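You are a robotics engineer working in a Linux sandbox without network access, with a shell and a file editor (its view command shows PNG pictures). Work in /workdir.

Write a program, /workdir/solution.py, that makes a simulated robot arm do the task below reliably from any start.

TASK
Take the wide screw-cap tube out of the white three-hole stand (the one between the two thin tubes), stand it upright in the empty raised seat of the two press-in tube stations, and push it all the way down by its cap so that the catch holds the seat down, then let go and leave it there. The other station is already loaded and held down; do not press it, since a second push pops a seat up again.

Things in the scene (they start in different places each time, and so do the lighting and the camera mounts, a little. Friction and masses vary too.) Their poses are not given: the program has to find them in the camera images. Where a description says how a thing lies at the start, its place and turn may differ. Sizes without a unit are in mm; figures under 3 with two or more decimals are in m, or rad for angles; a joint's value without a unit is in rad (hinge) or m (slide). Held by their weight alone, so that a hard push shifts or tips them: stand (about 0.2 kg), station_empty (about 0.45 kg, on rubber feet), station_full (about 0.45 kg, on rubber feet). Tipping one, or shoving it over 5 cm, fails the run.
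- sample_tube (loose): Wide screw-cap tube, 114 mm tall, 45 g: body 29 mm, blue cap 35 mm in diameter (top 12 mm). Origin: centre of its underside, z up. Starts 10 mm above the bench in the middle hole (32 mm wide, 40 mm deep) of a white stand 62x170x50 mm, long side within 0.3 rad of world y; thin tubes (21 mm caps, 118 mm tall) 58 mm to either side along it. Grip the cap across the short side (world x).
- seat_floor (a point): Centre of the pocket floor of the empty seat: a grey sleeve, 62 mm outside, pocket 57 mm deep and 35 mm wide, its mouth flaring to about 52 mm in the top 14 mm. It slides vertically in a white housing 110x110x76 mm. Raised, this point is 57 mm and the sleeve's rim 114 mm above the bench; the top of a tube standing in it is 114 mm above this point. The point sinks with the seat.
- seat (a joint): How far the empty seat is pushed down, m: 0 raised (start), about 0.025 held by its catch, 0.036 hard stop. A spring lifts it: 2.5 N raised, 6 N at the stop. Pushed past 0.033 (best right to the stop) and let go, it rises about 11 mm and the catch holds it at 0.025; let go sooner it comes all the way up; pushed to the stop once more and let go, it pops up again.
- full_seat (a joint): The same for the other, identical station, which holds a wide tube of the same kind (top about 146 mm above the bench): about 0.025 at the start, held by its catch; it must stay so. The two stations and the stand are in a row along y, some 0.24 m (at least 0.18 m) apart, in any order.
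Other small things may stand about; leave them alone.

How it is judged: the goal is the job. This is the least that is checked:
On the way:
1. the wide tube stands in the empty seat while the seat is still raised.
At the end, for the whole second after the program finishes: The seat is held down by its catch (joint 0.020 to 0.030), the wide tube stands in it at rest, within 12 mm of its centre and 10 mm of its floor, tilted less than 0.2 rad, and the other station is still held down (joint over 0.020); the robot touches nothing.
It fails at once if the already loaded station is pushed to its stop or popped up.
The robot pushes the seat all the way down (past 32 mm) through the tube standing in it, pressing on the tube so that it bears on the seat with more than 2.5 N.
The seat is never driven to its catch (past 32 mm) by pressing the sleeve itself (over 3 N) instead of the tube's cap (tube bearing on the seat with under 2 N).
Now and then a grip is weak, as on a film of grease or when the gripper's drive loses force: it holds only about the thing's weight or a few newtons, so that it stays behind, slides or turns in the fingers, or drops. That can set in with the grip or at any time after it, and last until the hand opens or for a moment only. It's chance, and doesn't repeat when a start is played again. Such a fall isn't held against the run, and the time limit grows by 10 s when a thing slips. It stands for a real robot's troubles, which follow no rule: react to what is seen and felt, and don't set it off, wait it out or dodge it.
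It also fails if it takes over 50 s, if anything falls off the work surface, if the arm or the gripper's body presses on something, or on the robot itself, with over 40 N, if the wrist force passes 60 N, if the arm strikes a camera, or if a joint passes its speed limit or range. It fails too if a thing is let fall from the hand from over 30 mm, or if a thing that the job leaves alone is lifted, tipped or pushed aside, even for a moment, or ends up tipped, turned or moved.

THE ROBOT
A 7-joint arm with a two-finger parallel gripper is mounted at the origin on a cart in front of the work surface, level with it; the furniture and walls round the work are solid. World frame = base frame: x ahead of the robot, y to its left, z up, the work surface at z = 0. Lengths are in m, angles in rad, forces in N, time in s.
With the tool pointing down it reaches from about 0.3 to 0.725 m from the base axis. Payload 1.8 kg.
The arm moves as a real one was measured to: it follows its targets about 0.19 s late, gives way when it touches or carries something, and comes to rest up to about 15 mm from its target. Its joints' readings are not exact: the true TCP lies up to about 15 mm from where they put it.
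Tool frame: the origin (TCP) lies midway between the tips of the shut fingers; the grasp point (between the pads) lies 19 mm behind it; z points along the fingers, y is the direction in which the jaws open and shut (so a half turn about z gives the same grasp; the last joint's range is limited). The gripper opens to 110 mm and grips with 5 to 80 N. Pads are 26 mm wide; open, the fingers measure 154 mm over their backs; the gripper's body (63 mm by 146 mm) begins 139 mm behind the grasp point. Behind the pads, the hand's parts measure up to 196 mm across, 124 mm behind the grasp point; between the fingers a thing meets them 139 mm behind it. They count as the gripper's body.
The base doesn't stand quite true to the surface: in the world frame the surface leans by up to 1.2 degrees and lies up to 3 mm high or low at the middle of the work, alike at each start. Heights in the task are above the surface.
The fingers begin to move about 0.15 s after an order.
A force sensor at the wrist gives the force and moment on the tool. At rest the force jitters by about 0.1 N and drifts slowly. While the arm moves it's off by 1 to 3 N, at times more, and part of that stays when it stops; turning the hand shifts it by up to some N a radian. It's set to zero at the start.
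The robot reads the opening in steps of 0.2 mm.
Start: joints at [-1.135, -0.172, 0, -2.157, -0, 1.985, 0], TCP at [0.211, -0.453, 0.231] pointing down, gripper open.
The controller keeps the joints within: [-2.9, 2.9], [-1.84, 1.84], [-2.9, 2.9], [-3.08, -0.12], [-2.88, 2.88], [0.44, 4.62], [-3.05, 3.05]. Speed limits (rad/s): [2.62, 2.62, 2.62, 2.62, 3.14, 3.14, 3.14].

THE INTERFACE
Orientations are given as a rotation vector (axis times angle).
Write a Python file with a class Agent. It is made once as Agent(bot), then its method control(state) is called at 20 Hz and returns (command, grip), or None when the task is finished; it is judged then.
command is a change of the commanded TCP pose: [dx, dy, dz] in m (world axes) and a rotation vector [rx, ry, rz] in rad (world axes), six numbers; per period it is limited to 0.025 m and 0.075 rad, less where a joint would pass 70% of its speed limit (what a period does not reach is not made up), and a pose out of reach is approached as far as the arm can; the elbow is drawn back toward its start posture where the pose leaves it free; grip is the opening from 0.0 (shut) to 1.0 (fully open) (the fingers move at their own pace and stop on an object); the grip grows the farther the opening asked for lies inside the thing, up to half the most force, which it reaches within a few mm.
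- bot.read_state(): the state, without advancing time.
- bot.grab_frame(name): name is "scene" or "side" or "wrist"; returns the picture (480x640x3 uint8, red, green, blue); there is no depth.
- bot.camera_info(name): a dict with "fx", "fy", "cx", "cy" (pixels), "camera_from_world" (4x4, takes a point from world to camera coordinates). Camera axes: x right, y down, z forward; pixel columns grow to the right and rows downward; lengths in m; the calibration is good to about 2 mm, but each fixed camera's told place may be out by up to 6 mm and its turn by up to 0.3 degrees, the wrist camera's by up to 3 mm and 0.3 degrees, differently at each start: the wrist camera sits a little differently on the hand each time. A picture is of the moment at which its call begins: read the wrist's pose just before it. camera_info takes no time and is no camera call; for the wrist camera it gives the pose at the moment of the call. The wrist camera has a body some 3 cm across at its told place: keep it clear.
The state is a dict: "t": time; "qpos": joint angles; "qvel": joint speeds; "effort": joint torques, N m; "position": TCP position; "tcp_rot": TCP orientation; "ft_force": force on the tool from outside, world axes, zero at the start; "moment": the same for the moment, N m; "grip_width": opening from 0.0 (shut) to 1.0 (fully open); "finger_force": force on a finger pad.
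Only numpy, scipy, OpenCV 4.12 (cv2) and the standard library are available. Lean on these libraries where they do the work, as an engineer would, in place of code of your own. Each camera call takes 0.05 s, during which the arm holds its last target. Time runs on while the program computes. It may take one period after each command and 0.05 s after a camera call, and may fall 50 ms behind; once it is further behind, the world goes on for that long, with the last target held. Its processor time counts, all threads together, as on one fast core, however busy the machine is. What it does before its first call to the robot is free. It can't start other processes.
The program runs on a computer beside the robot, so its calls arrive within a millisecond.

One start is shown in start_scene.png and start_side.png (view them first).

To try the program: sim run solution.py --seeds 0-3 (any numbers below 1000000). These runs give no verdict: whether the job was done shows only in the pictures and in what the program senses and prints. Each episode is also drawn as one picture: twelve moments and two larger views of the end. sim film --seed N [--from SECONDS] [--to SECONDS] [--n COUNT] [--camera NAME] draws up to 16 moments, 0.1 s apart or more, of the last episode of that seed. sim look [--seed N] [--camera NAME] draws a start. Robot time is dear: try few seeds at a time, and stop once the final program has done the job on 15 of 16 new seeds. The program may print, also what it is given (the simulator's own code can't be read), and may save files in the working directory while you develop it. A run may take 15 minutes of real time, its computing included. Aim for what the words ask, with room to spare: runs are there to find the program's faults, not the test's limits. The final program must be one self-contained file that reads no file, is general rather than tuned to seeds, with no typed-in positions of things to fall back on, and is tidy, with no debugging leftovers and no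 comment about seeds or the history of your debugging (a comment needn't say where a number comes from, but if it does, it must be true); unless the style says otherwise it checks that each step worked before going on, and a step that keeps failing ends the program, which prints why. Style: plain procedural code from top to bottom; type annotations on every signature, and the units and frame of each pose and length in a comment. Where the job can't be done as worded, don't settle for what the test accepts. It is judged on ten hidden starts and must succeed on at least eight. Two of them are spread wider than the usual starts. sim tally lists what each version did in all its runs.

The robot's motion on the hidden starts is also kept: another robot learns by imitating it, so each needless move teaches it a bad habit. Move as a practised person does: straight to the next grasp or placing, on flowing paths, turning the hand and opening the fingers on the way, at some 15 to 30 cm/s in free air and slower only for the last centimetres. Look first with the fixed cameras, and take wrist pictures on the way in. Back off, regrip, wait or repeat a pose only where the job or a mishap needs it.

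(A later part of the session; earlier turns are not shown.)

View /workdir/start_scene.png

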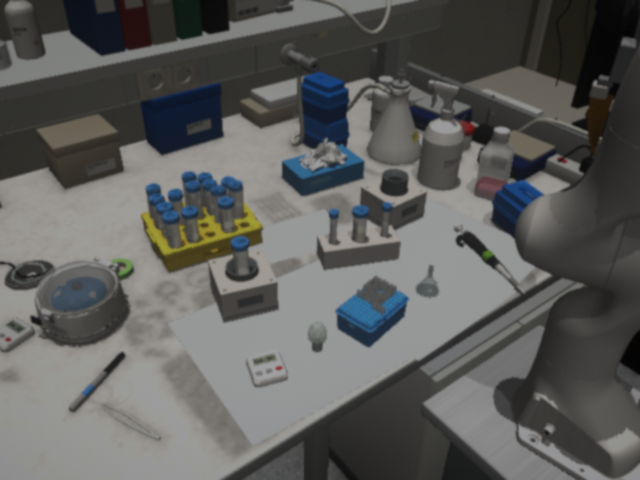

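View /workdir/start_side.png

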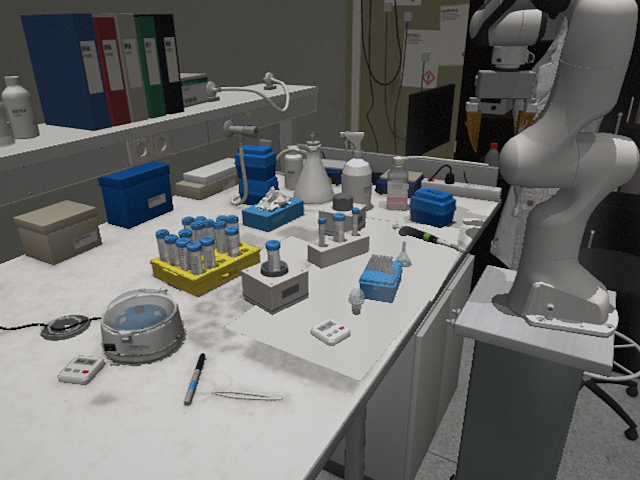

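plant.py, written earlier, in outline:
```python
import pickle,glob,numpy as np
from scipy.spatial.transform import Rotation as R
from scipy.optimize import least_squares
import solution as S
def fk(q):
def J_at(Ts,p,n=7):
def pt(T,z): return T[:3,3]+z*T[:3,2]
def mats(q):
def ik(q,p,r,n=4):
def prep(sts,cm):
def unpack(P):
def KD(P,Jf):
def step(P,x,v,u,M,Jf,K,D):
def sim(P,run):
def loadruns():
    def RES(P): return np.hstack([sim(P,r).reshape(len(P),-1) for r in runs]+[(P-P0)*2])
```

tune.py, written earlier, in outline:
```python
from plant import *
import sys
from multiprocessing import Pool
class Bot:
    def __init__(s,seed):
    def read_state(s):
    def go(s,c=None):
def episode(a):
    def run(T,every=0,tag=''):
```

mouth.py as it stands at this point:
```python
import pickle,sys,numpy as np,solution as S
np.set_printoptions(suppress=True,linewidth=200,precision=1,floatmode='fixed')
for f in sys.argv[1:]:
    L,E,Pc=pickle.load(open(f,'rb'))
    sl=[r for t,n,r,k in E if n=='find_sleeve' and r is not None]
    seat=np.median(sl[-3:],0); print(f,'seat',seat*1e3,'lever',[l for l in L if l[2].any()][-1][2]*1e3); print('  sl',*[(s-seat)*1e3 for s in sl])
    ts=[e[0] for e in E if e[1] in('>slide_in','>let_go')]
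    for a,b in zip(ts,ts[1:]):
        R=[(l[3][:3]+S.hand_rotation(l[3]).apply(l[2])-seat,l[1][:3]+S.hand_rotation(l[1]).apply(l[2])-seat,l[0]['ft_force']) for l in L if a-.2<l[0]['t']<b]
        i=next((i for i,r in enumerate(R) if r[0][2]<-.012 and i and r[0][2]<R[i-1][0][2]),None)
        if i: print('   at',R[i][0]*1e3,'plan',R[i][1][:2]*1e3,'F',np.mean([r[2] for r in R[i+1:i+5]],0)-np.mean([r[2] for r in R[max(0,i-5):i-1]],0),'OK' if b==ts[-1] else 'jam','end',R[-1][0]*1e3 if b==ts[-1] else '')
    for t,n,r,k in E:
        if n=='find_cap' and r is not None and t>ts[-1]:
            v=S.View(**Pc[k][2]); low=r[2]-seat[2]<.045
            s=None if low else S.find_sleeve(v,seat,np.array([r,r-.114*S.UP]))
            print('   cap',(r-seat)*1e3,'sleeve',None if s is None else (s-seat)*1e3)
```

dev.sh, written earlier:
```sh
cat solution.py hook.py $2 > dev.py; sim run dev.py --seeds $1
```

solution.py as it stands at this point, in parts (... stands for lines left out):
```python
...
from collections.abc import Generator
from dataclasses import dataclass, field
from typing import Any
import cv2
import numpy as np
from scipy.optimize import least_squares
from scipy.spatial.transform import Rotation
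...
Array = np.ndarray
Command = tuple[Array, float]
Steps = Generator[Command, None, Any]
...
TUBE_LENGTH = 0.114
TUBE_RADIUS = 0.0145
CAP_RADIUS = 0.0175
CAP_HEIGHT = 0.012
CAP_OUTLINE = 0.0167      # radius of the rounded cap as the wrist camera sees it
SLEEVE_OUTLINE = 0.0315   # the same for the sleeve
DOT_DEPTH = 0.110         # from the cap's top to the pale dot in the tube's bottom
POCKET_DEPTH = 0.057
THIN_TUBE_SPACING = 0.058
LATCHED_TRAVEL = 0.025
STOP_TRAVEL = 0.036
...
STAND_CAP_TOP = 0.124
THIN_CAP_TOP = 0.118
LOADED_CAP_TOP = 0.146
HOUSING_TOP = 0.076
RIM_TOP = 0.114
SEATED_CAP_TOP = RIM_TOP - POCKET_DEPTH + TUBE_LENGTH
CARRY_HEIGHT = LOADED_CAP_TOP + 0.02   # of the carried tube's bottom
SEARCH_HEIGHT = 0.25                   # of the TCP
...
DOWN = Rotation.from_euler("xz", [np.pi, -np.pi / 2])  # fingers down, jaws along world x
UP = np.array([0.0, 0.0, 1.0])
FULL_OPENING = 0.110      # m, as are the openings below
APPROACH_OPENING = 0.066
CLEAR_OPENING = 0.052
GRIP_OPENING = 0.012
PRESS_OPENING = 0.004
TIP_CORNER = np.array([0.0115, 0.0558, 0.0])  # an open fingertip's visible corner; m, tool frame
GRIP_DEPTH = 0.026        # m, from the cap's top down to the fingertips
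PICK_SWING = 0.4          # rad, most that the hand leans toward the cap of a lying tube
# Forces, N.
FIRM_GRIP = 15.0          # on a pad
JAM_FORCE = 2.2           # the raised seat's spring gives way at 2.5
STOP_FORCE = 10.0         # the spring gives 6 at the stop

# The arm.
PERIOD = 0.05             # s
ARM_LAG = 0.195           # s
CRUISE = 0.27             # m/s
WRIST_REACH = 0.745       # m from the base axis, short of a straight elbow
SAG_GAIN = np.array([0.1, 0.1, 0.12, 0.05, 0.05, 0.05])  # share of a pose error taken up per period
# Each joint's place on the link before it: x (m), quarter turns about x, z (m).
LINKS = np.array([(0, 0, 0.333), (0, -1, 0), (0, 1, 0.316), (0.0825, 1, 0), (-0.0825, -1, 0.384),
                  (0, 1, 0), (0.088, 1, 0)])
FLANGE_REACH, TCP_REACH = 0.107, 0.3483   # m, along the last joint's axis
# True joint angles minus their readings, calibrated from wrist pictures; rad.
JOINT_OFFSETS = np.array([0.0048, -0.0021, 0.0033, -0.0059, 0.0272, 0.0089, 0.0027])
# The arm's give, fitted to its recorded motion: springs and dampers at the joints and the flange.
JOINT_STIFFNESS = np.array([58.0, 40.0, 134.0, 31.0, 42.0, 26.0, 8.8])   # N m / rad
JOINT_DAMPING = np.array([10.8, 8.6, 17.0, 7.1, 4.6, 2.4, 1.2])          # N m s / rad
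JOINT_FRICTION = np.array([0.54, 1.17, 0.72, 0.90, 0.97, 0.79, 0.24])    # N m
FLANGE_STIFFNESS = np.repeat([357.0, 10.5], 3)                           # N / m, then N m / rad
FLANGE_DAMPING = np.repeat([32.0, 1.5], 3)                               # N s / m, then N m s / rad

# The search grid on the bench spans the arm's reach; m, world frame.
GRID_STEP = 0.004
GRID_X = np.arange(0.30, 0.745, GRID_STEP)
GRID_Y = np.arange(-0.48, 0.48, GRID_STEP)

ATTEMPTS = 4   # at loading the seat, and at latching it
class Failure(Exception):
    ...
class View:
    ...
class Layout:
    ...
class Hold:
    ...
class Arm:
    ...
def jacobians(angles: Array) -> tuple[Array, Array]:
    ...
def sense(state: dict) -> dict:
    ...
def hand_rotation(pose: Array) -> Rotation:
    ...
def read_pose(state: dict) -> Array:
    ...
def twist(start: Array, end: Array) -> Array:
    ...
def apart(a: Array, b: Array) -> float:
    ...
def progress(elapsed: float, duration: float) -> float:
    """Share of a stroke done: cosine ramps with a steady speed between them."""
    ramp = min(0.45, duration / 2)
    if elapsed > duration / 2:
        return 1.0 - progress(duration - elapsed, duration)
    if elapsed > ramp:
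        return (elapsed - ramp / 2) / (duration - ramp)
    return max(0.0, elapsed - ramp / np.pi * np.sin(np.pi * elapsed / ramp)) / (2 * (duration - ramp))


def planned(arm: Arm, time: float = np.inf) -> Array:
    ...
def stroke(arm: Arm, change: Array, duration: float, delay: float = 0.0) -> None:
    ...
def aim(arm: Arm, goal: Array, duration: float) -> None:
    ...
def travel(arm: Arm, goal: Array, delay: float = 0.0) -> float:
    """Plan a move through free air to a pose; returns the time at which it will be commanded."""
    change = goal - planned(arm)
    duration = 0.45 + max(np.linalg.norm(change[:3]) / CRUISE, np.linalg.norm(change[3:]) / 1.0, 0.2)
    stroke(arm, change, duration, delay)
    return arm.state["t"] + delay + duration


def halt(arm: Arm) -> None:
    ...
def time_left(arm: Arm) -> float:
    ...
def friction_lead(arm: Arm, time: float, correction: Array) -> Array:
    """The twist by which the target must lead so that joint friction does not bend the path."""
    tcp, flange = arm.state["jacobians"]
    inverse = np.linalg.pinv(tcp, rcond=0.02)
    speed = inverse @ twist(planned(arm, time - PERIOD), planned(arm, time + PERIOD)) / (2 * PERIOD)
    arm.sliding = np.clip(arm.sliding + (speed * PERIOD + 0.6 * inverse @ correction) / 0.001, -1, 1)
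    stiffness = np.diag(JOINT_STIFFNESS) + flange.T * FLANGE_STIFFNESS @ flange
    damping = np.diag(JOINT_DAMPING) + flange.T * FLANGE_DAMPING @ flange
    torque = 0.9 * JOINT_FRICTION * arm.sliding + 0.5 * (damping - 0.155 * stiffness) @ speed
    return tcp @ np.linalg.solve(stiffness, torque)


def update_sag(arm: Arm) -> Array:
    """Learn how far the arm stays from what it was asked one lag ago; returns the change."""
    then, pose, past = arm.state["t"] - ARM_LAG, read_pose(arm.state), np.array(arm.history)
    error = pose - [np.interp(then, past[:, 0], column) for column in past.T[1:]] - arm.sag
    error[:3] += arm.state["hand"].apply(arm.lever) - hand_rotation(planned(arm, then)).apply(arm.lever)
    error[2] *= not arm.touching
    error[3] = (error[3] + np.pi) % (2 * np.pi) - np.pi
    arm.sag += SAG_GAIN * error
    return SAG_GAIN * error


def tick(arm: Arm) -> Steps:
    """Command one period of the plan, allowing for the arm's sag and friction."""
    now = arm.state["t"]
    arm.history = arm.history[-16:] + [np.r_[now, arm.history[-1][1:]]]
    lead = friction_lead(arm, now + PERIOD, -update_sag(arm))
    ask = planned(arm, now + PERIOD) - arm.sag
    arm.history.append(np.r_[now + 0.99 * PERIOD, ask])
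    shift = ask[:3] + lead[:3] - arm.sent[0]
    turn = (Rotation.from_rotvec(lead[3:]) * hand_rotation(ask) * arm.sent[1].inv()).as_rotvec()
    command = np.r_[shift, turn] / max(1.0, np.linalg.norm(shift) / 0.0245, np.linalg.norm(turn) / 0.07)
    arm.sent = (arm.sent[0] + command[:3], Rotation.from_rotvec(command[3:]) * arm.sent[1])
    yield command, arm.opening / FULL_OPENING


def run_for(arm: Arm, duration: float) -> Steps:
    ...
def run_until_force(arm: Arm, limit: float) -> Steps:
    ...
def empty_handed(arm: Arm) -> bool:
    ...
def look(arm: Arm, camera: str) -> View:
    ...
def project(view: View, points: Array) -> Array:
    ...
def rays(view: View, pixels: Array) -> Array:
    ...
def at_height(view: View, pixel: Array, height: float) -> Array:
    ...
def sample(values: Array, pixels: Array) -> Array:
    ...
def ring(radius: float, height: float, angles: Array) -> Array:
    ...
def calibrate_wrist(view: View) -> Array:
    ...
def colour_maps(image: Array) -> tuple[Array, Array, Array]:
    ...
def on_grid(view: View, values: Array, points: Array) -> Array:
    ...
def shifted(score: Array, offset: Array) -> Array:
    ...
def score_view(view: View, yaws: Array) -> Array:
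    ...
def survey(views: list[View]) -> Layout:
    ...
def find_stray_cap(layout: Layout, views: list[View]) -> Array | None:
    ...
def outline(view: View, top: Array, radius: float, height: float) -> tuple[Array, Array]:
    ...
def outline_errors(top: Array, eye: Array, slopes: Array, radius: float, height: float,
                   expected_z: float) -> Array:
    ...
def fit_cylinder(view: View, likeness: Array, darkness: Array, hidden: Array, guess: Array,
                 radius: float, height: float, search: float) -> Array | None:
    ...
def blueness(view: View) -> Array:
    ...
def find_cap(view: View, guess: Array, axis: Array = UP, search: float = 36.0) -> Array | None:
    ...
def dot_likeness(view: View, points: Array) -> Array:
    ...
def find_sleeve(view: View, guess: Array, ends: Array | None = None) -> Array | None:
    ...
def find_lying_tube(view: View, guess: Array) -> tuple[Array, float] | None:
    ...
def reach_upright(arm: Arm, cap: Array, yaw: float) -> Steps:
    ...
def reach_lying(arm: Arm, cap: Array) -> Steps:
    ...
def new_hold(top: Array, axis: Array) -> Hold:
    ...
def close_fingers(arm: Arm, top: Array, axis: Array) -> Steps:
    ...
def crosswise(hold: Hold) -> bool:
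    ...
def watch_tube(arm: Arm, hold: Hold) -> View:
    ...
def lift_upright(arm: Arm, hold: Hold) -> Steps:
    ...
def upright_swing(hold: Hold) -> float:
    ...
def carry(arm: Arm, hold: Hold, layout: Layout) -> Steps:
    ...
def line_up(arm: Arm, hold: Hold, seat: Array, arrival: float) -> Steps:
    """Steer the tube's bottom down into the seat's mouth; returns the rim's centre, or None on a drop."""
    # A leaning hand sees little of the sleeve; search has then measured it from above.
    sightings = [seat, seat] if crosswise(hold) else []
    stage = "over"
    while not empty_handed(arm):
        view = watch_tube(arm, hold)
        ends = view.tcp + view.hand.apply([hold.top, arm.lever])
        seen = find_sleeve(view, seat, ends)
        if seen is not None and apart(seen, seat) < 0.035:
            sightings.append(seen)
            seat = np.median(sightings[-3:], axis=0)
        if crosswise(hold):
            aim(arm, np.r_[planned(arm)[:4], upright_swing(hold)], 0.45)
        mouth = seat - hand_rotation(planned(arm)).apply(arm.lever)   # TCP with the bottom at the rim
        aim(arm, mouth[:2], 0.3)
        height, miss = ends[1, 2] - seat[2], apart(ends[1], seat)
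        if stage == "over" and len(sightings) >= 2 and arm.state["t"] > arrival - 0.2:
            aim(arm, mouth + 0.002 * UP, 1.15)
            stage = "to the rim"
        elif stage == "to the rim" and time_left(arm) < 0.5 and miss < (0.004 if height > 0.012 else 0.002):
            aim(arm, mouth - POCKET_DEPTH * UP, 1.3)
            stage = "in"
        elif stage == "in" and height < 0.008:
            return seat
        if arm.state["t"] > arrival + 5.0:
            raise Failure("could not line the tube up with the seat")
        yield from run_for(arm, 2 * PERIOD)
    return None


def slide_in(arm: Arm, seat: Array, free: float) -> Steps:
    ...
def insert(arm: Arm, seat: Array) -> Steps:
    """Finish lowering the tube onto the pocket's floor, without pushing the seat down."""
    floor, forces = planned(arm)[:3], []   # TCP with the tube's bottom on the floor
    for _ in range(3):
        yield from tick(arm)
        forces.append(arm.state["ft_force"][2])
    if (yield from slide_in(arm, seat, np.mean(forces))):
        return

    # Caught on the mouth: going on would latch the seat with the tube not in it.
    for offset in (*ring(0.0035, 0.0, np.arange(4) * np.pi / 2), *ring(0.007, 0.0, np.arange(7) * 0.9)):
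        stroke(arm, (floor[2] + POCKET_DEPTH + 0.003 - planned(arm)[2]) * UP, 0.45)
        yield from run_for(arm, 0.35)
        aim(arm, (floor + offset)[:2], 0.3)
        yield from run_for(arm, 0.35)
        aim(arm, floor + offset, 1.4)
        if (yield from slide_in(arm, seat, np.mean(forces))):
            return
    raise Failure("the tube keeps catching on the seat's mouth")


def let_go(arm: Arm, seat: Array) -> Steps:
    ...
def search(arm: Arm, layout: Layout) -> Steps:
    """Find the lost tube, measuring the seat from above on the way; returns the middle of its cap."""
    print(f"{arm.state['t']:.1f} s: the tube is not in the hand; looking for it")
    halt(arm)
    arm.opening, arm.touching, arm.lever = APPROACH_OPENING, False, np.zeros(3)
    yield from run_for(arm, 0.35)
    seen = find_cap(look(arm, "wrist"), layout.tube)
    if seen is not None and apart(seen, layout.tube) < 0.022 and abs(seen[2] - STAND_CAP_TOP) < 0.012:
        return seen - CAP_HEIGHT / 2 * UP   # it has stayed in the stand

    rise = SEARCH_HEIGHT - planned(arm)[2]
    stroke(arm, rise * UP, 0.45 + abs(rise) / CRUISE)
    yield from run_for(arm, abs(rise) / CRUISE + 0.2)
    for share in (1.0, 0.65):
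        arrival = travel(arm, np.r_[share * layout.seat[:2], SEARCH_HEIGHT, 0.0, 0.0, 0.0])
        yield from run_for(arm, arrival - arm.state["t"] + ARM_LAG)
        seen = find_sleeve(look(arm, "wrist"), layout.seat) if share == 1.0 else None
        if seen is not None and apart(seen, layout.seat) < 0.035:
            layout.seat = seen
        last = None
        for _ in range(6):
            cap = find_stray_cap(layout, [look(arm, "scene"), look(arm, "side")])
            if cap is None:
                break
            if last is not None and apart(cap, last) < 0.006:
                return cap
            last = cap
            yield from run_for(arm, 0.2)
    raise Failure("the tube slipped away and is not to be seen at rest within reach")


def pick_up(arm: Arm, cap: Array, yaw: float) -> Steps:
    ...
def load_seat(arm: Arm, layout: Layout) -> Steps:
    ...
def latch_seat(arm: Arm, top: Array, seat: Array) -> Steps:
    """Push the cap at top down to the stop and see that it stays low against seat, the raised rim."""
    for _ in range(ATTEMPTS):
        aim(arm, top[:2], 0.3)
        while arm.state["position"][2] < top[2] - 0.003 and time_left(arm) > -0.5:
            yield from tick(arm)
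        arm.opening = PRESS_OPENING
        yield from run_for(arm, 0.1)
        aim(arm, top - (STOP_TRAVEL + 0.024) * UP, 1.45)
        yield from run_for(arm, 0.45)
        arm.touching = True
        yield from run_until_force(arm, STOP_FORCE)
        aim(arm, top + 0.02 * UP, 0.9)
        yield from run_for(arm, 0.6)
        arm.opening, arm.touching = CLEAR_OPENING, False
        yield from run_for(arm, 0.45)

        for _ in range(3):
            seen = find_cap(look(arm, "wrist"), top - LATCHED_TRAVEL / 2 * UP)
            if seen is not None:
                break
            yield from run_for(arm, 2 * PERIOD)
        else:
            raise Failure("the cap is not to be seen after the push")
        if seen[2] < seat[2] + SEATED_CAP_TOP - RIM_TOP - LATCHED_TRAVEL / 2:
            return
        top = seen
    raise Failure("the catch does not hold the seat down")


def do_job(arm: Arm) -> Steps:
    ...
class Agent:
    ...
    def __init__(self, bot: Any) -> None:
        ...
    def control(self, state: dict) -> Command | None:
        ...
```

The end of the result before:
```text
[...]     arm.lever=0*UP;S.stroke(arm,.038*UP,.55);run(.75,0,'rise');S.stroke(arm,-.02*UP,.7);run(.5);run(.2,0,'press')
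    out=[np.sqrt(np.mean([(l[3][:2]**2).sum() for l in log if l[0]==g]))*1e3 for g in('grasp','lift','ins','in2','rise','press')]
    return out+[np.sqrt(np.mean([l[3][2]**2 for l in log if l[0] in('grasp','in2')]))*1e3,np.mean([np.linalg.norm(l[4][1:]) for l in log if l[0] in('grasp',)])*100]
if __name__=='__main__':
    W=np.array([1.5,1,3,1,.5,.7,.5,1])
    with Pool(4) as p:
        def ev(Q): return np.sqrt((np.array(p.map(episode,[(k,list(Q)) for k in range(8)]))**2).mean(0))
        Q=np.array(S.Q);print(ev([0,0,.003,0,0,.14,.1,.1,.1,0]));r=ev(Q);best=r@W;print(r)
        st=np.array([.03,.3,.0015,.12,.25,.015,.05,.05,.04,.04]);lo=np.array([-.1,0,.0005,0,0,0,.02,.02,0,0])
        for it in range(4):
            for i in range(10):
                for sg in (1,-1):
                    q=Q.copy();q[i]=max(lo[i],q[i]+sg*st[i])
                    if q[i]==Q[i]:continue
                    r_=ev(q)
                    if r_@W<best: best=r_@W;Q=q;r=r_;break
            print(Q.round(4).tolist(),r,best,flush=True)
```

```bash
cd /workdir && nproc && mkdir -p keep && cp runs/*.pkl keep/ && cat > refit.py <<'E'
from plant import *
from multiprocessing import Pool
def load(f):
    L,E,Pc=pickle.load(open(f,'rb'));t1=[e[0] for e in E if e[1]=='>slide_in'][0]+.1
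    L=[l for l in L if l[0]['t']<t1];s=L[0][0];Ts=fk(s['qpos']);p0=pt(Ts[6],.3483);r0=R.from_rotvec(s['tcp_rot'])
    return prep([l[0] for l in L],[(p0+l[5][0]-s['position'],l[5][1]*s['hand'].inv()*r0) for l in L])
runs=[load(f) for f in sorted(glob.glob('keep/*.pkl'))]
PF=np.load('data/P.npy')
def one(a): return sim(a[0],runs[a[1]]).reshape(len(a[0]),-1)
if __name__=='__main__':
    for k in runs: print(sim(PF[None],k)[0].std(0),sim(PF[None],k)[0][-25:].mean(0))
    with Pool(4) as pool:
        def RES(P): return np.hstack(pool.map(one,[(P,i) for i in range(len(runs))])+[(P-PF)*5])
        def jac(p): r=RES(np.vstack([p,p+.02*np.eye(len(p))]));return ((r[1:]-r[0])/.02).T
        r=least_squares(lambda p:RES(p[None])[0],PF,jac,loss='soft_l1',max_nfev=15);np.save('data/P2.npy',r.x)
    print(*unpack(PF[None]),sep='\n');print(*unpack(r.x[None]),sep='\n')
    for k in runs: print(sim(r.x[None],k)[0].std(0),sim(r.x[None],k)[0][-25:].mean(0))
E
OMP_NUM_THREADS=1 timeout 1500 python3 refit.py
```

```text
4
[0.936 1.133 0.779 0.668 0.844 0.408] [ 0.711  1.773  0.991  1.968 -1.301 -0.231]
[1.083 0.932 1.058 0.894 1.005 0.324] [ 0.815  1.418  1.125  1.93  -1.887 -0.164]
[0.888 1.17  0.948 0.845 0.797 0.382] [-0.405  2.365  1.48   1.711 -1.297 -0.05 ]
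[0.787 0.777 1.069 0.536 0.603 0.262] [-0.794  0.065  1.873 -0.108 -0.824 -0.011]
[0.951 1.108 0.874 0.541 0.823 0.35 ] [-0.66   1.837  1.134  0.545 -0.675  0.506]
[1.039 0.824 0.954 0.555 0.861 0.31 ] [-0.706  0.426  0.745  0.789 -0.808  0.341]
[0.816 0.808 0.899 0.779 0.658 0.334] [ 0.565  1.608  1.288  1.904 -1.355 -0.088]
[[ 58.119  40.51  134.468  31.176  42.251  25.546   8.779]]
[[10.763  8.575 17.258  7.102  4.554  2.424  1.154]]
[356.844]
[10.454]
[32.092]
[1.488]
[[0.544 1.173 0.718 0.9   0.967 0.791 0.242]]
[0.048]
[0.058]
[1.702]
[0.]
[[ 71.061  40.296 120.068  30.677  49.839  30.67   13.837]]
[[11.419  7.707 13.601  6.412  4.715  2.865  1.666]]
[364.632]
[15.082]
[31.77]
[2.284]
[[0.742 1.346 0.699 0.927 1.125 0.964 0.386]]
[0.059]
[0.064]
[2.006]
[0.001]
[0.837 0.911 0.939 0.544 0.66  0.359] [ 0.649  1.353  0.854  1.565 -1.314  0.022]
[0.959 0.668 1.216 0.87  0.763 0.265] [ 0.452  1.006  1.077  1.58  -1.59  -0.147]
[0.845 0.815 1.002 0.81  0.678 0.293] [ 0.269  1.646  0.838  1.486 -1.507 -0.189]
[0.636 0.508 0.873 0.305 0.593 0.255] [-0.23   0.098  0.911  0.441 -1.041 -0.103]
[0.803 0.746 0.913 0.588 0.689 0.311] [ 0.032  1.391  0.473  0.685 -0.928  0.517]
[0.847 0.642 1.04  0.655 0.701 0.257] [-0.466  0.917  0.669  1.124 -1.108  0.303]
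[0.687 0.642 0.871 0.51  0.705 0.271] [ 0.319  1.125  1.192  1.583 -1.384  0.088]
```

```bash
cd /workdir && grep -n "Q\[\|^Q" tunable.py; cat > tune2.py <<'E'
from plant import *
from tune import Bot
import sys,types,json
from multiprocessing import Pool
P2=np.load('data/P2.npy');P1=np.load('data/P.npy')
SRC=open(sys.argv[1] if len(sys.argv)>1 else 'cand.py').read()
def episode(a,verbose=False):
    seed,Q=a;M=types.ModuleType('m');sys.modules['m']=M;M.Q=Q;exec(SRC,M.__dict__);M.JOINT_OFFSETS=np.zeros(7)
    rg=np.random.default_rng(seed);b=Bot(seed);b.P=(P2 if seed%4 else P1)[None].copy();b.P[0,18:25]+=rg.normal(0,.1,7);b.P[0,27]=1.7
    arm=M.Agent(b).arm;UP=M.UP
    ys=rg.permutation([-.2,.06,.31])+rg.uniform(-.04,.04,3);cap=np.r_[rg.uniform(.47,.68),ys[0],.124];seat=np.r_[rg.uniform(.47,.68),ys[1],.114];yaw=rg.uniform(-.4,.4)
    def look(arm,c):
        s=M.sense(b.read_state());b.go();arm.state={**arm.state,'t':b.t};return M.View(None,None,None,s['position'],s['hand'])
    def watch(arm,hold):
        v=look(arm,0);arm.lever=hold.top-.114*hold.axis+rg.normal(0,.0001,3);return v
    def sleeve(v,g,e):
        d=M.apart(v.tcp,seat);return None if d>.05 else seat+rg.normal(0,1,3)*[.2,.2,.7]*(.001+d*.1)
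    M.look,M.watch_tube,M.find_sleeve=look,watch,sleeve
    M.find_cap=lambda v,g,*a,**k: cap+rg.normal(0,.0003,3) if M.apart(v.tcp,cap)<.1 else None
    log=[];W=[1.]
    def drive(g,tag):
        while 1:
            try:c=next(g)
            except StopIteration as e:return e.value
            b.go(c[0]);W.append(c[1]);arm.state=M.sense({**b.read_state(),'grip_width':.28,'finger_force':40. if len(W)>5 and W[-5]<.2 else 0,'ft_force':np.zeros(3)})
            log.append((tag,b.t,arm.state['position']+arm.state['hand'].apply(arm.lever),arm.state['hand'].apply(UP),c[0]))
    e=np.r_[rg.normal(0,.007,2),0];e2=np.r_[rg.normal(0,.007,2),0]
    try:
        top=drive(M.reach_upright(arm,cap+e,yaw),'reach');hold=drive(M.close_fingers(arm,top,UP),'close');t0=b.t;ge=M.apart(arm.state['position'],cap);b.P[0,27]+=.45
        drive(M.lift_upright(arm,hold),'lift');lay=M.Layout(cap,yaw,seat+e2,None,None)
        arr=drive(M.carry(arm,hold,lay),'carry');s=drive(M.line_up(arm,hold,lay.seat,arr),'line');t1=b.t;drive(M.insert(arm,s),'ins')
    except M.Failure: return [5,5,5,6,5,5,5]
    X=[l for l in log if l[0] in('line','ins')]
    if verbose:
        for l in X: print(l[0],'%.2f'%l[1],((l[2]-seat)*1e3).round(1))
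    m=max(M.apart(l[2],seat) for l in X if -.021<l[2][2]-seat[2]<-.009)
    m2=max(M.apart(l[2],seat) for l in X if l[2][2]-seat[2]<-.021)
    lf=max(M.apart(l[2],log[[x[0] for x in log].index('lift')][2]) for l in log if l[0]=='lift')
    c=np.array([l[4][:3] for l in log]);rough=np.sqrt((np.diff(c,2,axis=0)**2).sum(1).mean())
    return [m*1e3,m2*1e3,ge*1e3,b.t-arr,lf*1e3,np.linalg.norm(X[-1][3][:2])*100,rough*1e3]
N=32
def ev(p,Q,n=N,off=0):
    r=np.array(p.map(episode,[(k+off,Q) for k in range(n)]));s=np.r_[np.mean(r[:,0]**3)**(1/3),np.sqrt((r[:,1:]**2).mean(0))]
    return s@[3,.4,.8,1.5,.4,.3,.5],np.r_[s,(r[:,0]>2.3).mean()]
E
python3 - <<'E'
s=open('/workdir/solution.py').read()
def rep(a,b):
    global s
    assert s.count(a)==1,a
    s=s.replace(a,b)
rep('''    arm.sag += SAG_GAIN * error
    return SAG_GAIN * error''','''    gain = np.r_[Q['gxy'],Q['gxy'],Q['gz'],[Q['grh'] if arm.lever.any() else Q['gr']]*3]
    arm.sag += gain * error
    arm.err = error
    return gain * error''')
rep('''    ask = planned(arm, now + PERIOD) - arm.sag
''','''    ask = planned(arm, now + PERIOD) - arm.sag
    lead[:3] -= Q['kp']*arm.err[:3]
''')
rep("0.6 * inverse @ correction) / 0.001","Q['cs'] * inverse @ correction) / Q['w']")
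rep("0.9 * JOINT_FRICTION * arm.sliding + 0.5 * (damping - 0.155 * stiffness)","Q['fs'] * JOINT_FRICTION * arm.sliding + Q['ds'] * (damping - Q['tau'] * stiffness)")
rep("friction_lead(arm, now + PERIOD,","friction_lead(arm, now + Q['ahead'],")
rep("arrival - 0.2:","arrival + Q['t1']:")
rep("0.002 * UP, 1.15)","Q['h1'] * UP, Q['d1'])")
rep("time_left(arm) < 0.5 and miss < (0.004 if height > 0.012 else 0.002)","time_left(arm) < Q['tl'] and miss < (Q['m1'] if height > 0.012 else Q['m2'])")
rep("POCKET_DEPTH * UP, 1.3)","POCKET_DEPTH * UP, Q['d2'])")
rep("ARM_LAG = 0.195","ARM_LAG = Q['lag']")
rep("ramp = min(0.45,","ramp = min(Q['ramp'],")
rep("duration = 0.45 + max(np","duration = Q['ramp'] + max(np")
rep("JOINT_STIFFNESS = np.array([58.0, 40.0, 134.0, 31.0, 42.0, 26.0, 8.8])","JOINT_STIFFNESS = np.array([58.0, 40.0, 134.0, 31.0, 42.0, 26.0, 8.8] if not Q['new'] else [71.0, 40.0, 120.0, 31.0, 50.0, 31.0, 14.0])")
rep("np.array([10.8, 8.6, 17.0, 7.1, 4.6, 2.4, 1.2])","np.array([10.8, 8.6, 17.0, 7.1, 4.6, 2.4, 1.2] if not Q['new'] else [11.4, 7.7, 13.6, 6.4, 4.7, 2.9, 1.7])")
rep("np.array([0.54, 1.17, 0.72, 0.90, 0.97, 0.79, 0.24])","np.array([0.54, 1.17, 0.72, 0.90, 0.97, 0.79, 0.24] if not Q['new'] else [0.74, 1.35, 0.70, 0.93, 1.12, 0.96, 0.39])")
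rep("[357.0, 10.5]","[357.0, 10.5] if not Q['new'] else [365.0, 15.0]")
rep("[32.0, 1.5]","[32.0, 1.5] if not Q['new'] else [32.0, 2.3]")
open('/workdir/cand.py','w').write(s)
E
cat > t3.py <<'E'
from tune2 import *
import time
Q0=dict(gxy=.1,gz=.12,gr=.05,grh=.05,kp=0,cs=.6,w=.001,fs=.9,ds=.5,tau=.155,ahead=.05,t1=-.2,h1=.002,d1=1.15,tl=.5,m1=.004,m2=.002,d2=1.3,lag=.195,ramp=.45,new=0)
if __name__=='__main__':
  with Pool(4) as p:
    for d in ({},{'new':1},{'kp':.5},{'kp':1.},{'grh':0},{'gxy':.16},{'kp':.7,'gxy':.16},{'ramp':.6},{'cs':0},{'cs':1.5},{'ahead':.1}):
        t=time.time();print(d,*ev(p,{**Q0,**d}),round(time.time()-t),flush=True)
E
OMP_NUM_THREADS=1 python3 t3.py
```

```text
61:Q = [0.0, 0.0, 0.003, 0.9, 1.0, 0.14, 0.15, 0.1, 0.05, 0.0]
185:    speed = inverse @ twist(planned(arm, time - PERIOD + Q[0]), planned(arm, time + PERIOD + Q[0])) / (2 * PERIOD)
186:    push = speed * PERIOD + Q[1] * inverse @ advance
187:    arm.sliding = np.clip(arm.sliding * (1 - Q[9]) + push / Q[2], -1, 1)
190:    torque = Q[3] * JOINT_FRICTION * arm.sliding + Q[4] * (damping - Q[5] * stiffness) @ speed
204:        arm.sag += np.array([Q[6], Q[6], Q[7], Q[8], Q[8], Q[8]]) * (pose - due - arm.sag)
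{} 24.01908400088962 [3.207 3.524 2.333 2.556 6.322 0.916 8.969 0.375] 3
{'new': 1} 22.49305543537884 [2.754 3.459 2.28  2.542 6.121 0.866 9.005 0.25 ] 3
{'kp': 0.5} 27.01827885024543 [ 2.944  2.787  2.418  2.425  5.848  0.765 17.859  0.281] 4
{'kp': 1.0} 35.70600396803432 [ 3.914  3.202  3.295  2.979  6.782  1.461 24.857  0.562] 4
{'grh': 0} 26.264704385453165 [3.828 3.586 2.333 2.673 6.316 1.599 8.93  0.438] 3
{'gxy': 0.16} 22.723167979846593 [2.855 3.321 1.987 2.492 6.459 0.925 9.285 0.312] 3
{'kp': 0.7, 'gxy': 0.16} 28.231409122604173 [ 2.645  2.709  2.598  2.383  5.915  0.822 21.894  0.188] 4
{'ramp': 0.6} 23.180241243019033 [3.026 3.691 2.087 2.444 6.436 0.963 8.854 0.344] 3
{'cs': 0} 27.023268542080277 [3.978 3.597 2.491 2.773 7.227 0.749 8.766 0.344] 3
{'cs': 1.5} 27.644349635126353 [4.341 3.265 2.382 2.552 6.514 0.735 9.515 0.375] 4
{'ahead': 0.1} 24.87824864750539 [3.413 3.49  2.41  2.692 6.354 0.863 8.956 0.375] 4
```

```bash
cd /workdir && python3 - <<'E'
s=open('/workdir/cand.py').read()
def rep(a,b):
    global s
    assert s.count(a)==1,a
    s=s.replace(a,b)
rep("Q['fs'] * JOINT_FRICTION","np.array([Q['f%d'%i] for i in range(7)]) * JOINT_FRICTION")
rep('''raise Failure("could not line the tube up with the seat")
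        yield from run_for(arm, 2 * PERIOD)''','''raise Failure("could not line the tube up with the seat")
        yield from run_for(arm, Q['n'] * PERIOD)''')
rep("Q['gxy'],Q['gxy'],Q['gz']","*[Q['gh'] if arm.lever.any() else Q['gxy']]*2,Q['gz']")
open('/workdir/cand.py','w').write(s)
E
cat > t4.py <<'E'
from tune2 import *
Q0=dict(gxy=.14,gh=.15,gz=.12,gr=.05,grh=.06,kp=0,cs=.5,w=.001,ds=.5,tau=.155,ahead=.05,t1=-.2,h1=.002,d1=1.15,tl=.5,m1=.003,m2=.002,d2=1.3,lag=.195,ramp=.5,new=1,n=2,**{'f%d'%i:.9 for i in range(7)})
SG=dict(gxy=.03,gh=.04,gz=.03,gr=.02,grh=.025,cs=.2,w=.0004,ds=.2,tau=.02,ahead=.02,t1=.15,h1=.002,d1=.2,tl=.15,m1=.0008,m2=.0004,d2=.15,lag=.015,ramp=.07,**{'f%d'%i:.15 for i in range(7)})
K=list(SG)
def mk(z):
    Q={**Q0,**{k:Q0[k]+SG[k]*v for k,v in zip(K,z)}}
    for k in('gr','grh','cs','ds'):Q[k]=max(Q[k],0)
    Q['w']=max(Q['w'],.0003);Q['h1']=max(Q['h1'],-.004);return Q
if __name__=='__main__':
  rg=np.random.default_rng(0);m=np.zeros(len(K));sg=np.ones(len(K))
  with Pool(4) as p:
    for n in(2,3):print(n,*ev(p,{**Q0,'n':n},96,10000))
    for it in range(22):
        e=rg.normal(size=(14,len(K)));e=np.r_[e,-e];f=[ev(p,mk(m+sg*x),24,it*24)[0] for x in e]
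        o=np.argsort(f)[:10];w=np.log(10.5)-np.log(np.arange(1,11));w/=w.sum()
        m=m+sg*(w@e[o]);sg=sg*np.sqrt(.85+.15*(w@e[o]**2))*.98
        print(it,*ev(p,mk(m),64,10000),flush=True);json.dump(mk(m),open('Q.json','w'))
    print({k:round(v,4) for k,v in mk(m).items()})
E
OMP_NUM_THREADS=1 timeout 3400 python3 t4.py
```

```text
2 23.707531418668623 [3.196 2.819 2.224 2.476 6.819 0.74  9.097 0.292]
3 22.678061306618037 [2.971 2.7   2.224 2.495 6.819 0.745 8.424 0.302]
multiprocessing.pool.RemoteTraceback: 
"""
Traceback (most recent call last):
  File "/workdir/tune2.py", line 36, in episode
    m=max(M.apart(l[2],seat) for l in X if -.021<l[2][2]-seat[2]<-.009)
ValueError: max() iterable argument is empty
"""

The above exception was the direct cause of the following exception:

Traceback (most recent call last):
  File "/workdir/t4.py", line 14, in <module>
    e=rg.normal(size=(14,len(K)));e=np.r_[e,-e];f=[ev(p,mk(m+sg*x),24,it*24)[0] for x in e]
                                                   ~~^^^^^^^^^^^^^^^^^^^^^^^
  File "/workdir/tune2.py", line 43, in ev
    r=np.array(p.map(episode,[(k+off,Q) for k in range(n)]));s=np.r_[np.mean(r[:,0]**3)**(1/3),np.sqrt((r[:,1:]**2).mean(0))]
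               ~~~~~^^^^^^^^^^^^^^^^^^^^^^^^^^^^^^^^^^^^^^^
ValueError: max() iterable argument is empty
```

```bash
cd /workdir && sed -i 's/m=max(M.apart(l\[2\],seat) for l in X if -.021<l\[2\]\[2\]-seat\[2\]<-.009)/m=max((M.apart(l[2],seat) for l in X if -.021<l[2][2]-seat[2]<-.009),default=.005)/; s/m2=max(M.apart(l\[2\],seat) for l in X if l\[2\]\[2\]-seat\[2\]<-.021)/m2=max((M.apart(l[2],seat) for l in X if l[2][2]-seat[2]<-.021),default=.005)/' tune2.py && sed -i 's/new=1,n=2/new=1,n=3/' t4.py && OMP_NUM_THREADS=1 timeout 3400 python3 t4.py
```

```text
2 23.707531418668623 [3.196 2.819 2.224 2.476 6.819 0.74  9.097 0.292]
3 22.678061306618037 [2.971 2.7   2.224 2.495 6.819 0.745 8.424 0.302]
0 21.072129640961855 [2.469 2.384 2.288 2.527 6.75  0.705 8.359 0.281]
1 22.13584566939156 [2.622 2.544 2.625 2.556 7.091 0.784 8.496 0.234]
2 20.80178530413653 [2.379 2.345 2.356 2.524 6.813 0.719 8.232 0.281]
multiprocessing.pool.RemoteTraceback: 
"""
Traceback (most recent call last):
  File "/workdir/tune2.py", line 29, in episode
    top=drive(M.reach_upright(arm,cap+e,yaw),'reach');hold=drive(M.close_fingers(arm,top,UP),'close');t0=b.t;ge=M.apart(arm.state['position'],cap);b.P[0,27]+=.45
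                                                           ~~~~~^^^^^^^^^^^^^^^^^^^^^^^^^^^^^^^^^^^^^
  File "/workdir/tune2.py", line 23, in drive
    try:c=next(g)
          ~~~~^^^
  File "<string>", line 645, in close_fingers
TypeError: unsupported operand type(s) for -: 'NoneType' and 'float'
"""

The above exception was the direct cause of the following exception:

Traceback (most recent call last):
  File "/workdir/t4.py", line 14, in <module>
    e=rg.normal(size=(14,len(K)));e=np.r_[e,-e];f=[ev(p,mk(m+sg*x),24,it*24)[0] for x in e]
                                                   ~~^^^^^^^^^^^^^^^^^^^^^^^
  File "/workdir/tune2.py", line 43, in ev
    r=np.array(p.map(episode,[(k+off,Q) for k in range(n)]));s=np.r_[np.mean(r[:,0]**3)**(1/3),np.sqrt((r[:,1:]**2).mean(0))]
               ~~~~~^^^^^^^^^^^^^^^^^^^^^^^^^^^^^^^^^^^^^^^
TypeError: unsupported operand type(s) for -: 'NoneType' and 'float'
```

```bash
cd /workdir && sed -i 's/except M.Failure:/except (M.Failure,TypeError):/' tune2.py && OMP_NUM_THREADS=1 timeout 3500 python3 t4.py
```

```text
2 23.707531418668623 [3.196 2.819 2.224 2.476 6.819 0.74  9.097 0.292]
3 22.678061306618037 [2.971 2.7   2.224 2.495 6.819 0.745 8.424 0.302]
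0 21.072129640961855 [2.469 2.384 2.288 2.527 6.75  0.705 8.359 0.281]
1 22.13584566939156 [2.622 2.544 2.625 2.556 7.091 0.784 8.496 0.234]
2 20.80178530413653 [2.379 2.345 2.356 2.524 6.813 0.719 8.232 0.281]
3 20.768018645742764 [2.367 2.205 2.182 2.676 7.12  0.694 7.938 0.172]
4 19.952341529067784 [2.172 2.106 2.117 2.706 6.76  0.719 7.846 0.172]
5 19.656315858706414 [2.16  2.178 1.968 2.744 6.428 0.733 7.647 0.172]
6 19.25802825796708 [1.91  2.06  2.057 2.94  6.593 0.68  7.611 0.125]
7 19.10300825086403 [1.883 1.927 1.835 2.978 6.992 0.681 7.497 0.141]
8 19.40595402622722 [2.004 1.846 1.728 2.957 7.125 0.862 7.459 0.141]
9 19.104165232124032 [1.893 1.729 1.703 3.006 7.097 0.845 7.541 0.141]
10 18.193601822353063 [1.629 1.527 1.745 3.036 6.912 0.819 7.47  0.125]
11 18.597720112569185 [1.75  1.564 1.699 2.982 7.153 0.977 7.468 0.094]
12 17.556526338290105 [1.328 1.566 1.72  3.198 7.104 0.885 7.331 0.047]
13 17.853930538320913 [1.403 1.617 1.666 3.144 7.294 1.225 7.331 0.047]
14 17.806277992876613 [1.48  1.582 1.59  2.993 7.436 1.11  7.326 0.094]
15 17.58134235718155 [1.457 1.617 1.537 2.953 7.109 1.335 7.319 0.078]
16 18.17900280381827 [1.698 1.784 1.529 2.93  6.676 1.398 7.326 0.047]
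17 17.154967938857936 [1.366 1.651 1.544 2.996 6.814 1.055 7.249 0.031]
18 17.10128246626046 [1.399 1.521 1.538 3.06  6.626 0.799 7.171 0.047]
19 16.856183614124756 [1.327 1.539 1.526 3.046 6.567 0.751 7.237 0.047]
20 17.273252596557594 [1.433 1.667 1.603 3.051 6.574 0.688 7.224 0.047]
21 16.92101406010456 [1.228 1.52  1.611 3.188 6.747 0.71  7.293 0.031]
{'gxy': np.float64(0.1727), 'gh': np.float64(0.2927), 'gz': np.float64(0.0714), 'gr': np.float64(0.0472), 'grh': np.float64(0.0296), 'kp': 0, 'cs': np.float64(0.1067), 'w': np.float64(0.0024), 'ds': np.float64(0.7019), 'tau': np.float64(0.1671), 'ahead': np.float64(0.0336), 't1': np.float64(-0.638), 'h1': np.float64(0.0001), 'd1': np.float64(1.6422), 'tl': np.float64(0.4273), 'm1': np.float64(0.0034), 'm2': np.float64(0.0031), 'd2': np.float64(1.5966), 'lag': np.float64(0.2006), 'ramp': np.float64(0.6001), 'new': 1, 'n': 3, 'f0': np.float64(0.3358), 'f1': np.float64(0.8072), 'f2': np.float64(0.577), 'f3': np.float64(0.9743), 'f4': np.float64(0.4644), 'f5': np.float64(0.8201), 'f6': np.float64(1.0605)}
```

```bash
cd /workdir && cat > t5.py <<'E'
from tune2 import *
Q=dict(gxy=.17,gh=.28,gz=.12,gr=.04,grh=.04,kp=0,cs=0,w=.0024,ds=.7,tau=.167,ahead=.035,t1=-1,h1=.002,d1=1.6,tl=.45,m1=.003,m2=.003,d2=1.6,lag=.2,ramp=.6,new=1,n=3,f0=.35,f1=.8,f2=.55,f3=.95,f4=.5,f5=.8,f6=1.)
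if __name__=='__main__':
  with Pool(4) as p:
    for d in ({},{'cs':.1},{'gxy':.2,'gh':.2},{'gxy':.24,'gh':.24},{'ahead':.05},{'d1':1.4,'d2':1.4},{'d1':1.4},{'d2':1.4},{'ramp':.5},{'tl':.6},{'tl':.75},{'n':2},{'m1':.0025,'m2':.0025},{'gr':.02,'grh':.02},{'t1':-.3}):
        print(d,*ev(p,{**Q,**d},160,20000),flush=True)
E
OMP_NUM_THREADS=1 python3 t5.py
```

```text
{} 18.731388809839466 [1.75  2.081 1.667 3.071 6.993 0.679 7.414 0.131]
{'cs': 0.1} 18.39721065679423 [1.667 1.905 1.653 3.067 6.967 0.682 7.442 0.106]
{'gxy': 0.2, 'gh': 0.2} 19.283521945160047 [1.882 2.267 1.615 3.101 7.204 0.671 7.412 0.2  ]
{'gxy': 0.24, 'gh': 0.24} 18.97185852709083 [1.779 2.123 1.606 3.09  7.291 0.678 7.491 0.15 ]
{'ahead': 0.05} 18.979683278299554 [1.822 2.105 1.693 3.06  7.058 0.681 7.398 0.138]
{'d1': 1.4, 'd2': 1.4} 19.303343800588706 [2.038 2.404 1.667 2.714 6.993 0.792 7.578 0.181]
{'d1': 1.4} 19.13166858261699 [1.947 2.102 1.667 2.912 6.993 0.697 7.483 0.169]
{'d2': 1.4} 18.964980686471147 [1.864 2.376 1.667 2.872 6.993 0.77  7.507 0.144]
{'ramp': 0.5} 19.05624347438541 [1.809 1.971 1.748 3.083 6.963 0.788 7.592 0.119]
{'tl': 0.6} 18.743983778536215 [1.774 2.111 1.667 3.013 6.993 0.681 7.444 0.156]
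{'tl': 0.75} 19.347215897277145 [2.002 2.179 1.667 2.917 6.993 0.703 7.507 0.237]
{'n': 2} 19.248141989024163 [1.772 2.025 1.667 3.    6.993 0.694 8.568 0.119]
{'m1': 0.0025, 'm2': 0.0025} 18.950195238851524 [1.797 2.102 1.667 3.125 6.993 0.67  7.395 0.119]
{'gr': 0.02, 'grh': 0.02} 18.591540529086885 [1.702 2.051 1.658 3.067 6.873 0.947 7.408 0.1  ]
{'t1': -0.3} 18.731388809839466 [1.75  2.081 1.667 3.071 6.993 0.679 7.414 0.131]
```

```bash
cd /workdir && cat > t6.py <<'E'
from tune2 import *
from t5 import Q as QS
Q=json.load(open('Q.json'))
if __name__=='__main__':
  with Pool(4) as p:
    for d in ({},{'gz':.12},{'gz':.09},{'h1':.002},{'cs':0},{'t1':-.3},{k:QS[k] for k in QS if k[0]=='f'},{'gr':.03,'grh':.03},{'gh':.22,'gxy':.22},{'m1':.003,'m2':.003},{'ahead':.025}):
        print(d,*ev(p,{**Q,**d},160,20000),flush=True)
E
OMP_NUM_THREADS=1 python3 t6.py
```

```text
{} 17.887791971781063 [1.439 1.823 1.681 3.206 7.104 0.784 7.22  0.044]
{'gz': 0.12} 18.719855223888686 [1.688 1.873 1.656 3.218 7.052 0.788 7.398 0.056]
{'gz': 0.09} 17.819618436760955 [1.421 1.82  1.641 3.218 7.032 0.782 7.284 0.031]
{'h1': 0.002} 18.109586105572344 [1.505 1.889 1.681 3.204 7.104 0.792 7.216 0.075]
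{'cs': 0} 18.71948503230516 [1.646 2.016 1.749 3.243 7.152 0.869 7.179 0.037]
{'t1': -0.3} 17.887791971781063 [1.439 1.823 1.681 3.206 7.104 0.784 7.22  0.044]
{'f0': 0.35, 'f1': 0.8, 'f2': 0.55, 'f3': 0.95, 'f4': 0.5, 'f5': 0.8, 'f6': 1.0} 17.844841225828755 [1.44  1.803 1.68  3.207 7.033 0.78  7.2   0.037]
{'gr': 0.03, 'grh': 0.03} 17.881881992903278 [1.443 1.826 1.696 3.205 7.041 0.781 7.213 0.044]
{'gh': 0.22, 'gxy': 0.22} 18.331918922081535 [1.527 1.997 1.638 3.218 7.376 0.788 7.254 0.069]
{'m1': 0.003, 'm2': 0.003} 18.03279895313897 [1.48  1.825 1.681 3.222 7.104 0.78  7.216 0.044]
{'ahead': 0.025} 17.905814180379544 [1.451 1.828 1.679 3.199 7.069 0.787 7.232 0.044]
```

```bash
cd /workdir && cp solution.py before_tune.py && python3 - <<'E'
s=open('solution.py').read()
def rep(a,b):
    global s
    assert s.count(a)==1,a
    s=s.replace(a,b)
rep("ARM_LAG = 0.195           # s\n","ARM_LAG = 0.2             # s\nRAMP = 0.6                # s, to reach full speed\n")
rep("SAG_GAIN = np.array([0.1, 0.1, 0.12, 0.05, 0.05, 0.05])  # share","SAG_GAIN = np.array([0.24, 0.24, 0.09, 0.035, 0.035, 0.035])  # share")
rep('''JOINT_STIFFNESS = np.array([58.0, 40.0, 134.0, 31.0, 42.0, 26.0, 8.8])   # N m / rad
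JOINT_DAMPING = np.array([10.8, 8.6, 17.0, 7.1, 4.6, 2.4, 1.2])          # N m s / rad
JOINT_FRICTION = np.array([0.54, 1.17, 0.72, 0.90, 0.97, 0.79, 0.24])    # N m
FLANGE_STIFFNESS = np.repeat([357.0, 10.5], 3)                           # N / m, then N m / rad
FLANGE_DAMPING = np.repeat([32.0, 1.5], 3)                               # N s / m, then N m s / rad
''','''JOINT_STIFFNESS = np.array([71.0, 40.0, 120.0, 31.0, 50.0, 31.0, 14.0])  # N m / rad
JOINT_DAMPING = np.array([11.4, 7.7, 13.6, 6.4, 4.7, 2.9, 1.7])          # N m s / rad
FLANGE_STIFFNESS = np.repeat([365.0, 15.0], 3)                           # N / m, then N m / rad
FLANGE_DAMPING = np.repeat([32.0, 2.3], 3)                               # N s / m, then N m s / rad
JOINT_FRICTION = np.array([0.26, 1.08, 0.39, 0.89, 0.55, 0.78, 0.39])    # N m, the part made up for
''')
rep("ramp = min(0.45,","ramp = min(RAMP,")
rep("duration = 0.45 + max(np","duration = RAMP + max(np")
rep("stroke(arm, rise * UP, 0.45 + abs","stroke(arm, rise * UP, RAMP + abs")
rep("abs(rise) / CRUISE + 0.2)","abs(rise) / CRUISE + RAMP / 2)")
rep("0.6 * inverse @ correction) / 0.001","0.13 * inverse @ correction) / 0.0024")
rep("0.9 * JOINT_FRICTION * arm.sliding + 0.5 * (damping - 0.155 * stiffness)","JOINT_FRICTION * arm.sliding + 0.7 * (damping - 0.167 * stiffness)")
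rep("friction_lead(arm, now + PERIOD,","friction_lead(arm, now + 0.7 * PERIOD,")
rep("0.002 * UP, 1.15)","0.001 * UP, 1.65)")
rep("time_left(arm) < 0.5 and miss < (0.004 if height > 0.012 else 0.002)","time_left(arm) < 0.45 and miss < 0.003")
rep("upright_swing(hold)], 0.45)","upright_swing(hold)], 0.4)")
rep("POCKET_DEPTH * UP, 1.3)","POCKET_DEPTH * UP, 1.6)")
rep('''raise Failure("could not line the tube up with the seat")
        yield from run_for(arm, 2 * PERIOD)''','''raise Failure("could not line the tube up with the seat")
        yield from run_for(arm, 3 * PERIOD)''')
rep("arrival + 5.0","arrival + 6.0")
rep('''    for offset in (*ring(0.0035, 0.0, np.arange(4) * np.pi / 2), *ring(0.007, 0.0, np.arange(7) * 0.9)):
''','''    near, far = ring(0.0035, 0.0, np.arange(4) * np.pi / 2), ring(0.007, 0.0, np.arange(7) * 0.9)
    for offset in (np.zeros(3), *near, *far):
''')
rep("floor + offset, 1.4)","floor + offset, 1.6)")
rep("top - (STOP_TRAVEL + 0.024) * UP, 1.45)","top - (STOP_TRAVEL + 0.024) * UP, 1.55)")
open('solution.py','w').write(s)
E
cat > t7.py <<'E'
from tune2 import *
if __name__=='__main__':
  with Pool(4) as p: print(*ev(p,{},160,20000))
E
OMP_NUM_THREADS=1 python3 t7.py solution.py; rm -f runs/*.pkl; sh dev.sh 100-103 | python3 summ.py | grep -E "seed|runs/|Stop|wrist" | cut -c1-250; python3 mouth.py $(ls -tr runs/*.pkl) | grep -v " sl "; sim tally | tail -2
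```

```text
18.325903979851127 [1.563 1.972 1.611 3.163 7.254 0.735 7.384 0.062]
seed 100: ran 15.37 s 0.12 s of it while the program computed
   {wrist_N: 14.45 joint_speed: 0.26}
    runs/6006396744.pkl t=14.0 [0.2 reach_upright 4.5 close_fingers 4.7 lift_upright 5.5 carry 7.2 line_up 9.2 insert 9.4 slide_in 10.8 let_go 11.4 latch_seat 12.1 ruf]
seed 101: ran 13.81 s 0.06 s of it while the program computed
   {wrist_N: 15.35 joint_speed: 0.27}
    runs/5979513525.pkl t=12.5 [0.2 reach_upright 4.2 close_fingers 4.4 lift_upright 5.2 carry 6.0 line_up 8.0 insert 8.2 slide_in 9.4 let_go 10.0 latch_seat 10.6 ruf]
seed 102: ran 14.21 s 0.16 s of it while the program computed
   {wrist_N: 15.11 joint_speed: 0.29}
    runs/5977962580.pkl t=12.8 [0.2 reach_upright 3.8 close_fingers 4.1 lift_upright 4.9 carry 6.0 line_up 8.3 insert 8.4 slide_in 9.6 let_go 10.2 latch_seat 10.9 ruf]
seed 103: ran 15.21 s 0.11 s of it while the program computed
   {wrist_N: 14.68 joint_speed: 0.29}
    runs/5983574039.pkl t=13.8 [0.2 reach_upright 4.5 close_fingers 4.7 lift_upright 5.5 carry 7.3 line_up 9.3 insert 9.5 slide_in 10.7 let_go 11.3 latch_seat 11.9 ruf]
runs/5977962580.pkl seat [529.9 324.8 111.1] lever [ 4.3  0.8 78.3]
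   at [  0.9  -2.4 -13.9] plan [-0.0 -0.0] F [-0.1  0.0  0.3] OK end [ -0.0   0.0 -57.0]
   cap [ 2.3  0.1 59.1] sleeve [0.3 0.1 0.8]
   cap [ 0.2  0.9 33.9] sleeve None
runs/5979513525.pkl seat [ 679.1 -184.1  112.2] lever [-0.6 -0.1 78.1]
   at [ -1.8  -0.3 -12.2] plan [0.0 0.0] F [ 0.3  0.3 -0.5] OK end [ -0.1  -0.9 -57.7]
   cap [ 0.0  0.0 57.0] sleeve [ 0.1 -0.5  2.6]
   cap [ 3.5 -0.1 34.6] sleeve None
runs/5983574039.pkl seat [ 643.7 -230.3  112.7] lever [ 0.3 -1.2 84.0]
   at [ -1.8   2.0 -14.0] plan [0.0 0.0] F [-0.1  0.7  1.0] OK end [  0.1   0.2 -56.9]
   cap [ 1.0  0.4 59.5] sleeve [ 0.1 -0.3  0.8]
   cap [ 0.8  1.8 35.5] sleeve None
runs/6006396744.pkl seat [ 656.7 -233.6  112.1] lever [-0.9 -1.4 80.1]
   at [ -0.7   1.4 -13.1] plan [0.0 0.0] F [-0.6  0.0 -0.1] OK end [  0.3   0.2 -55.5]
   cap [ 2.6  1.7 60.0] sleeve [ 0.2 -0.1  3.5]
   cap [ 2.2  0.5 34.3] sleeve None
version 24, dev.py: 4 runs, on seeds 100-103; peak wrist force 15 N, highest fall 0 mm, largest shift of a thing to be left alone 3 mm
The program as it stands hasn't run.
```

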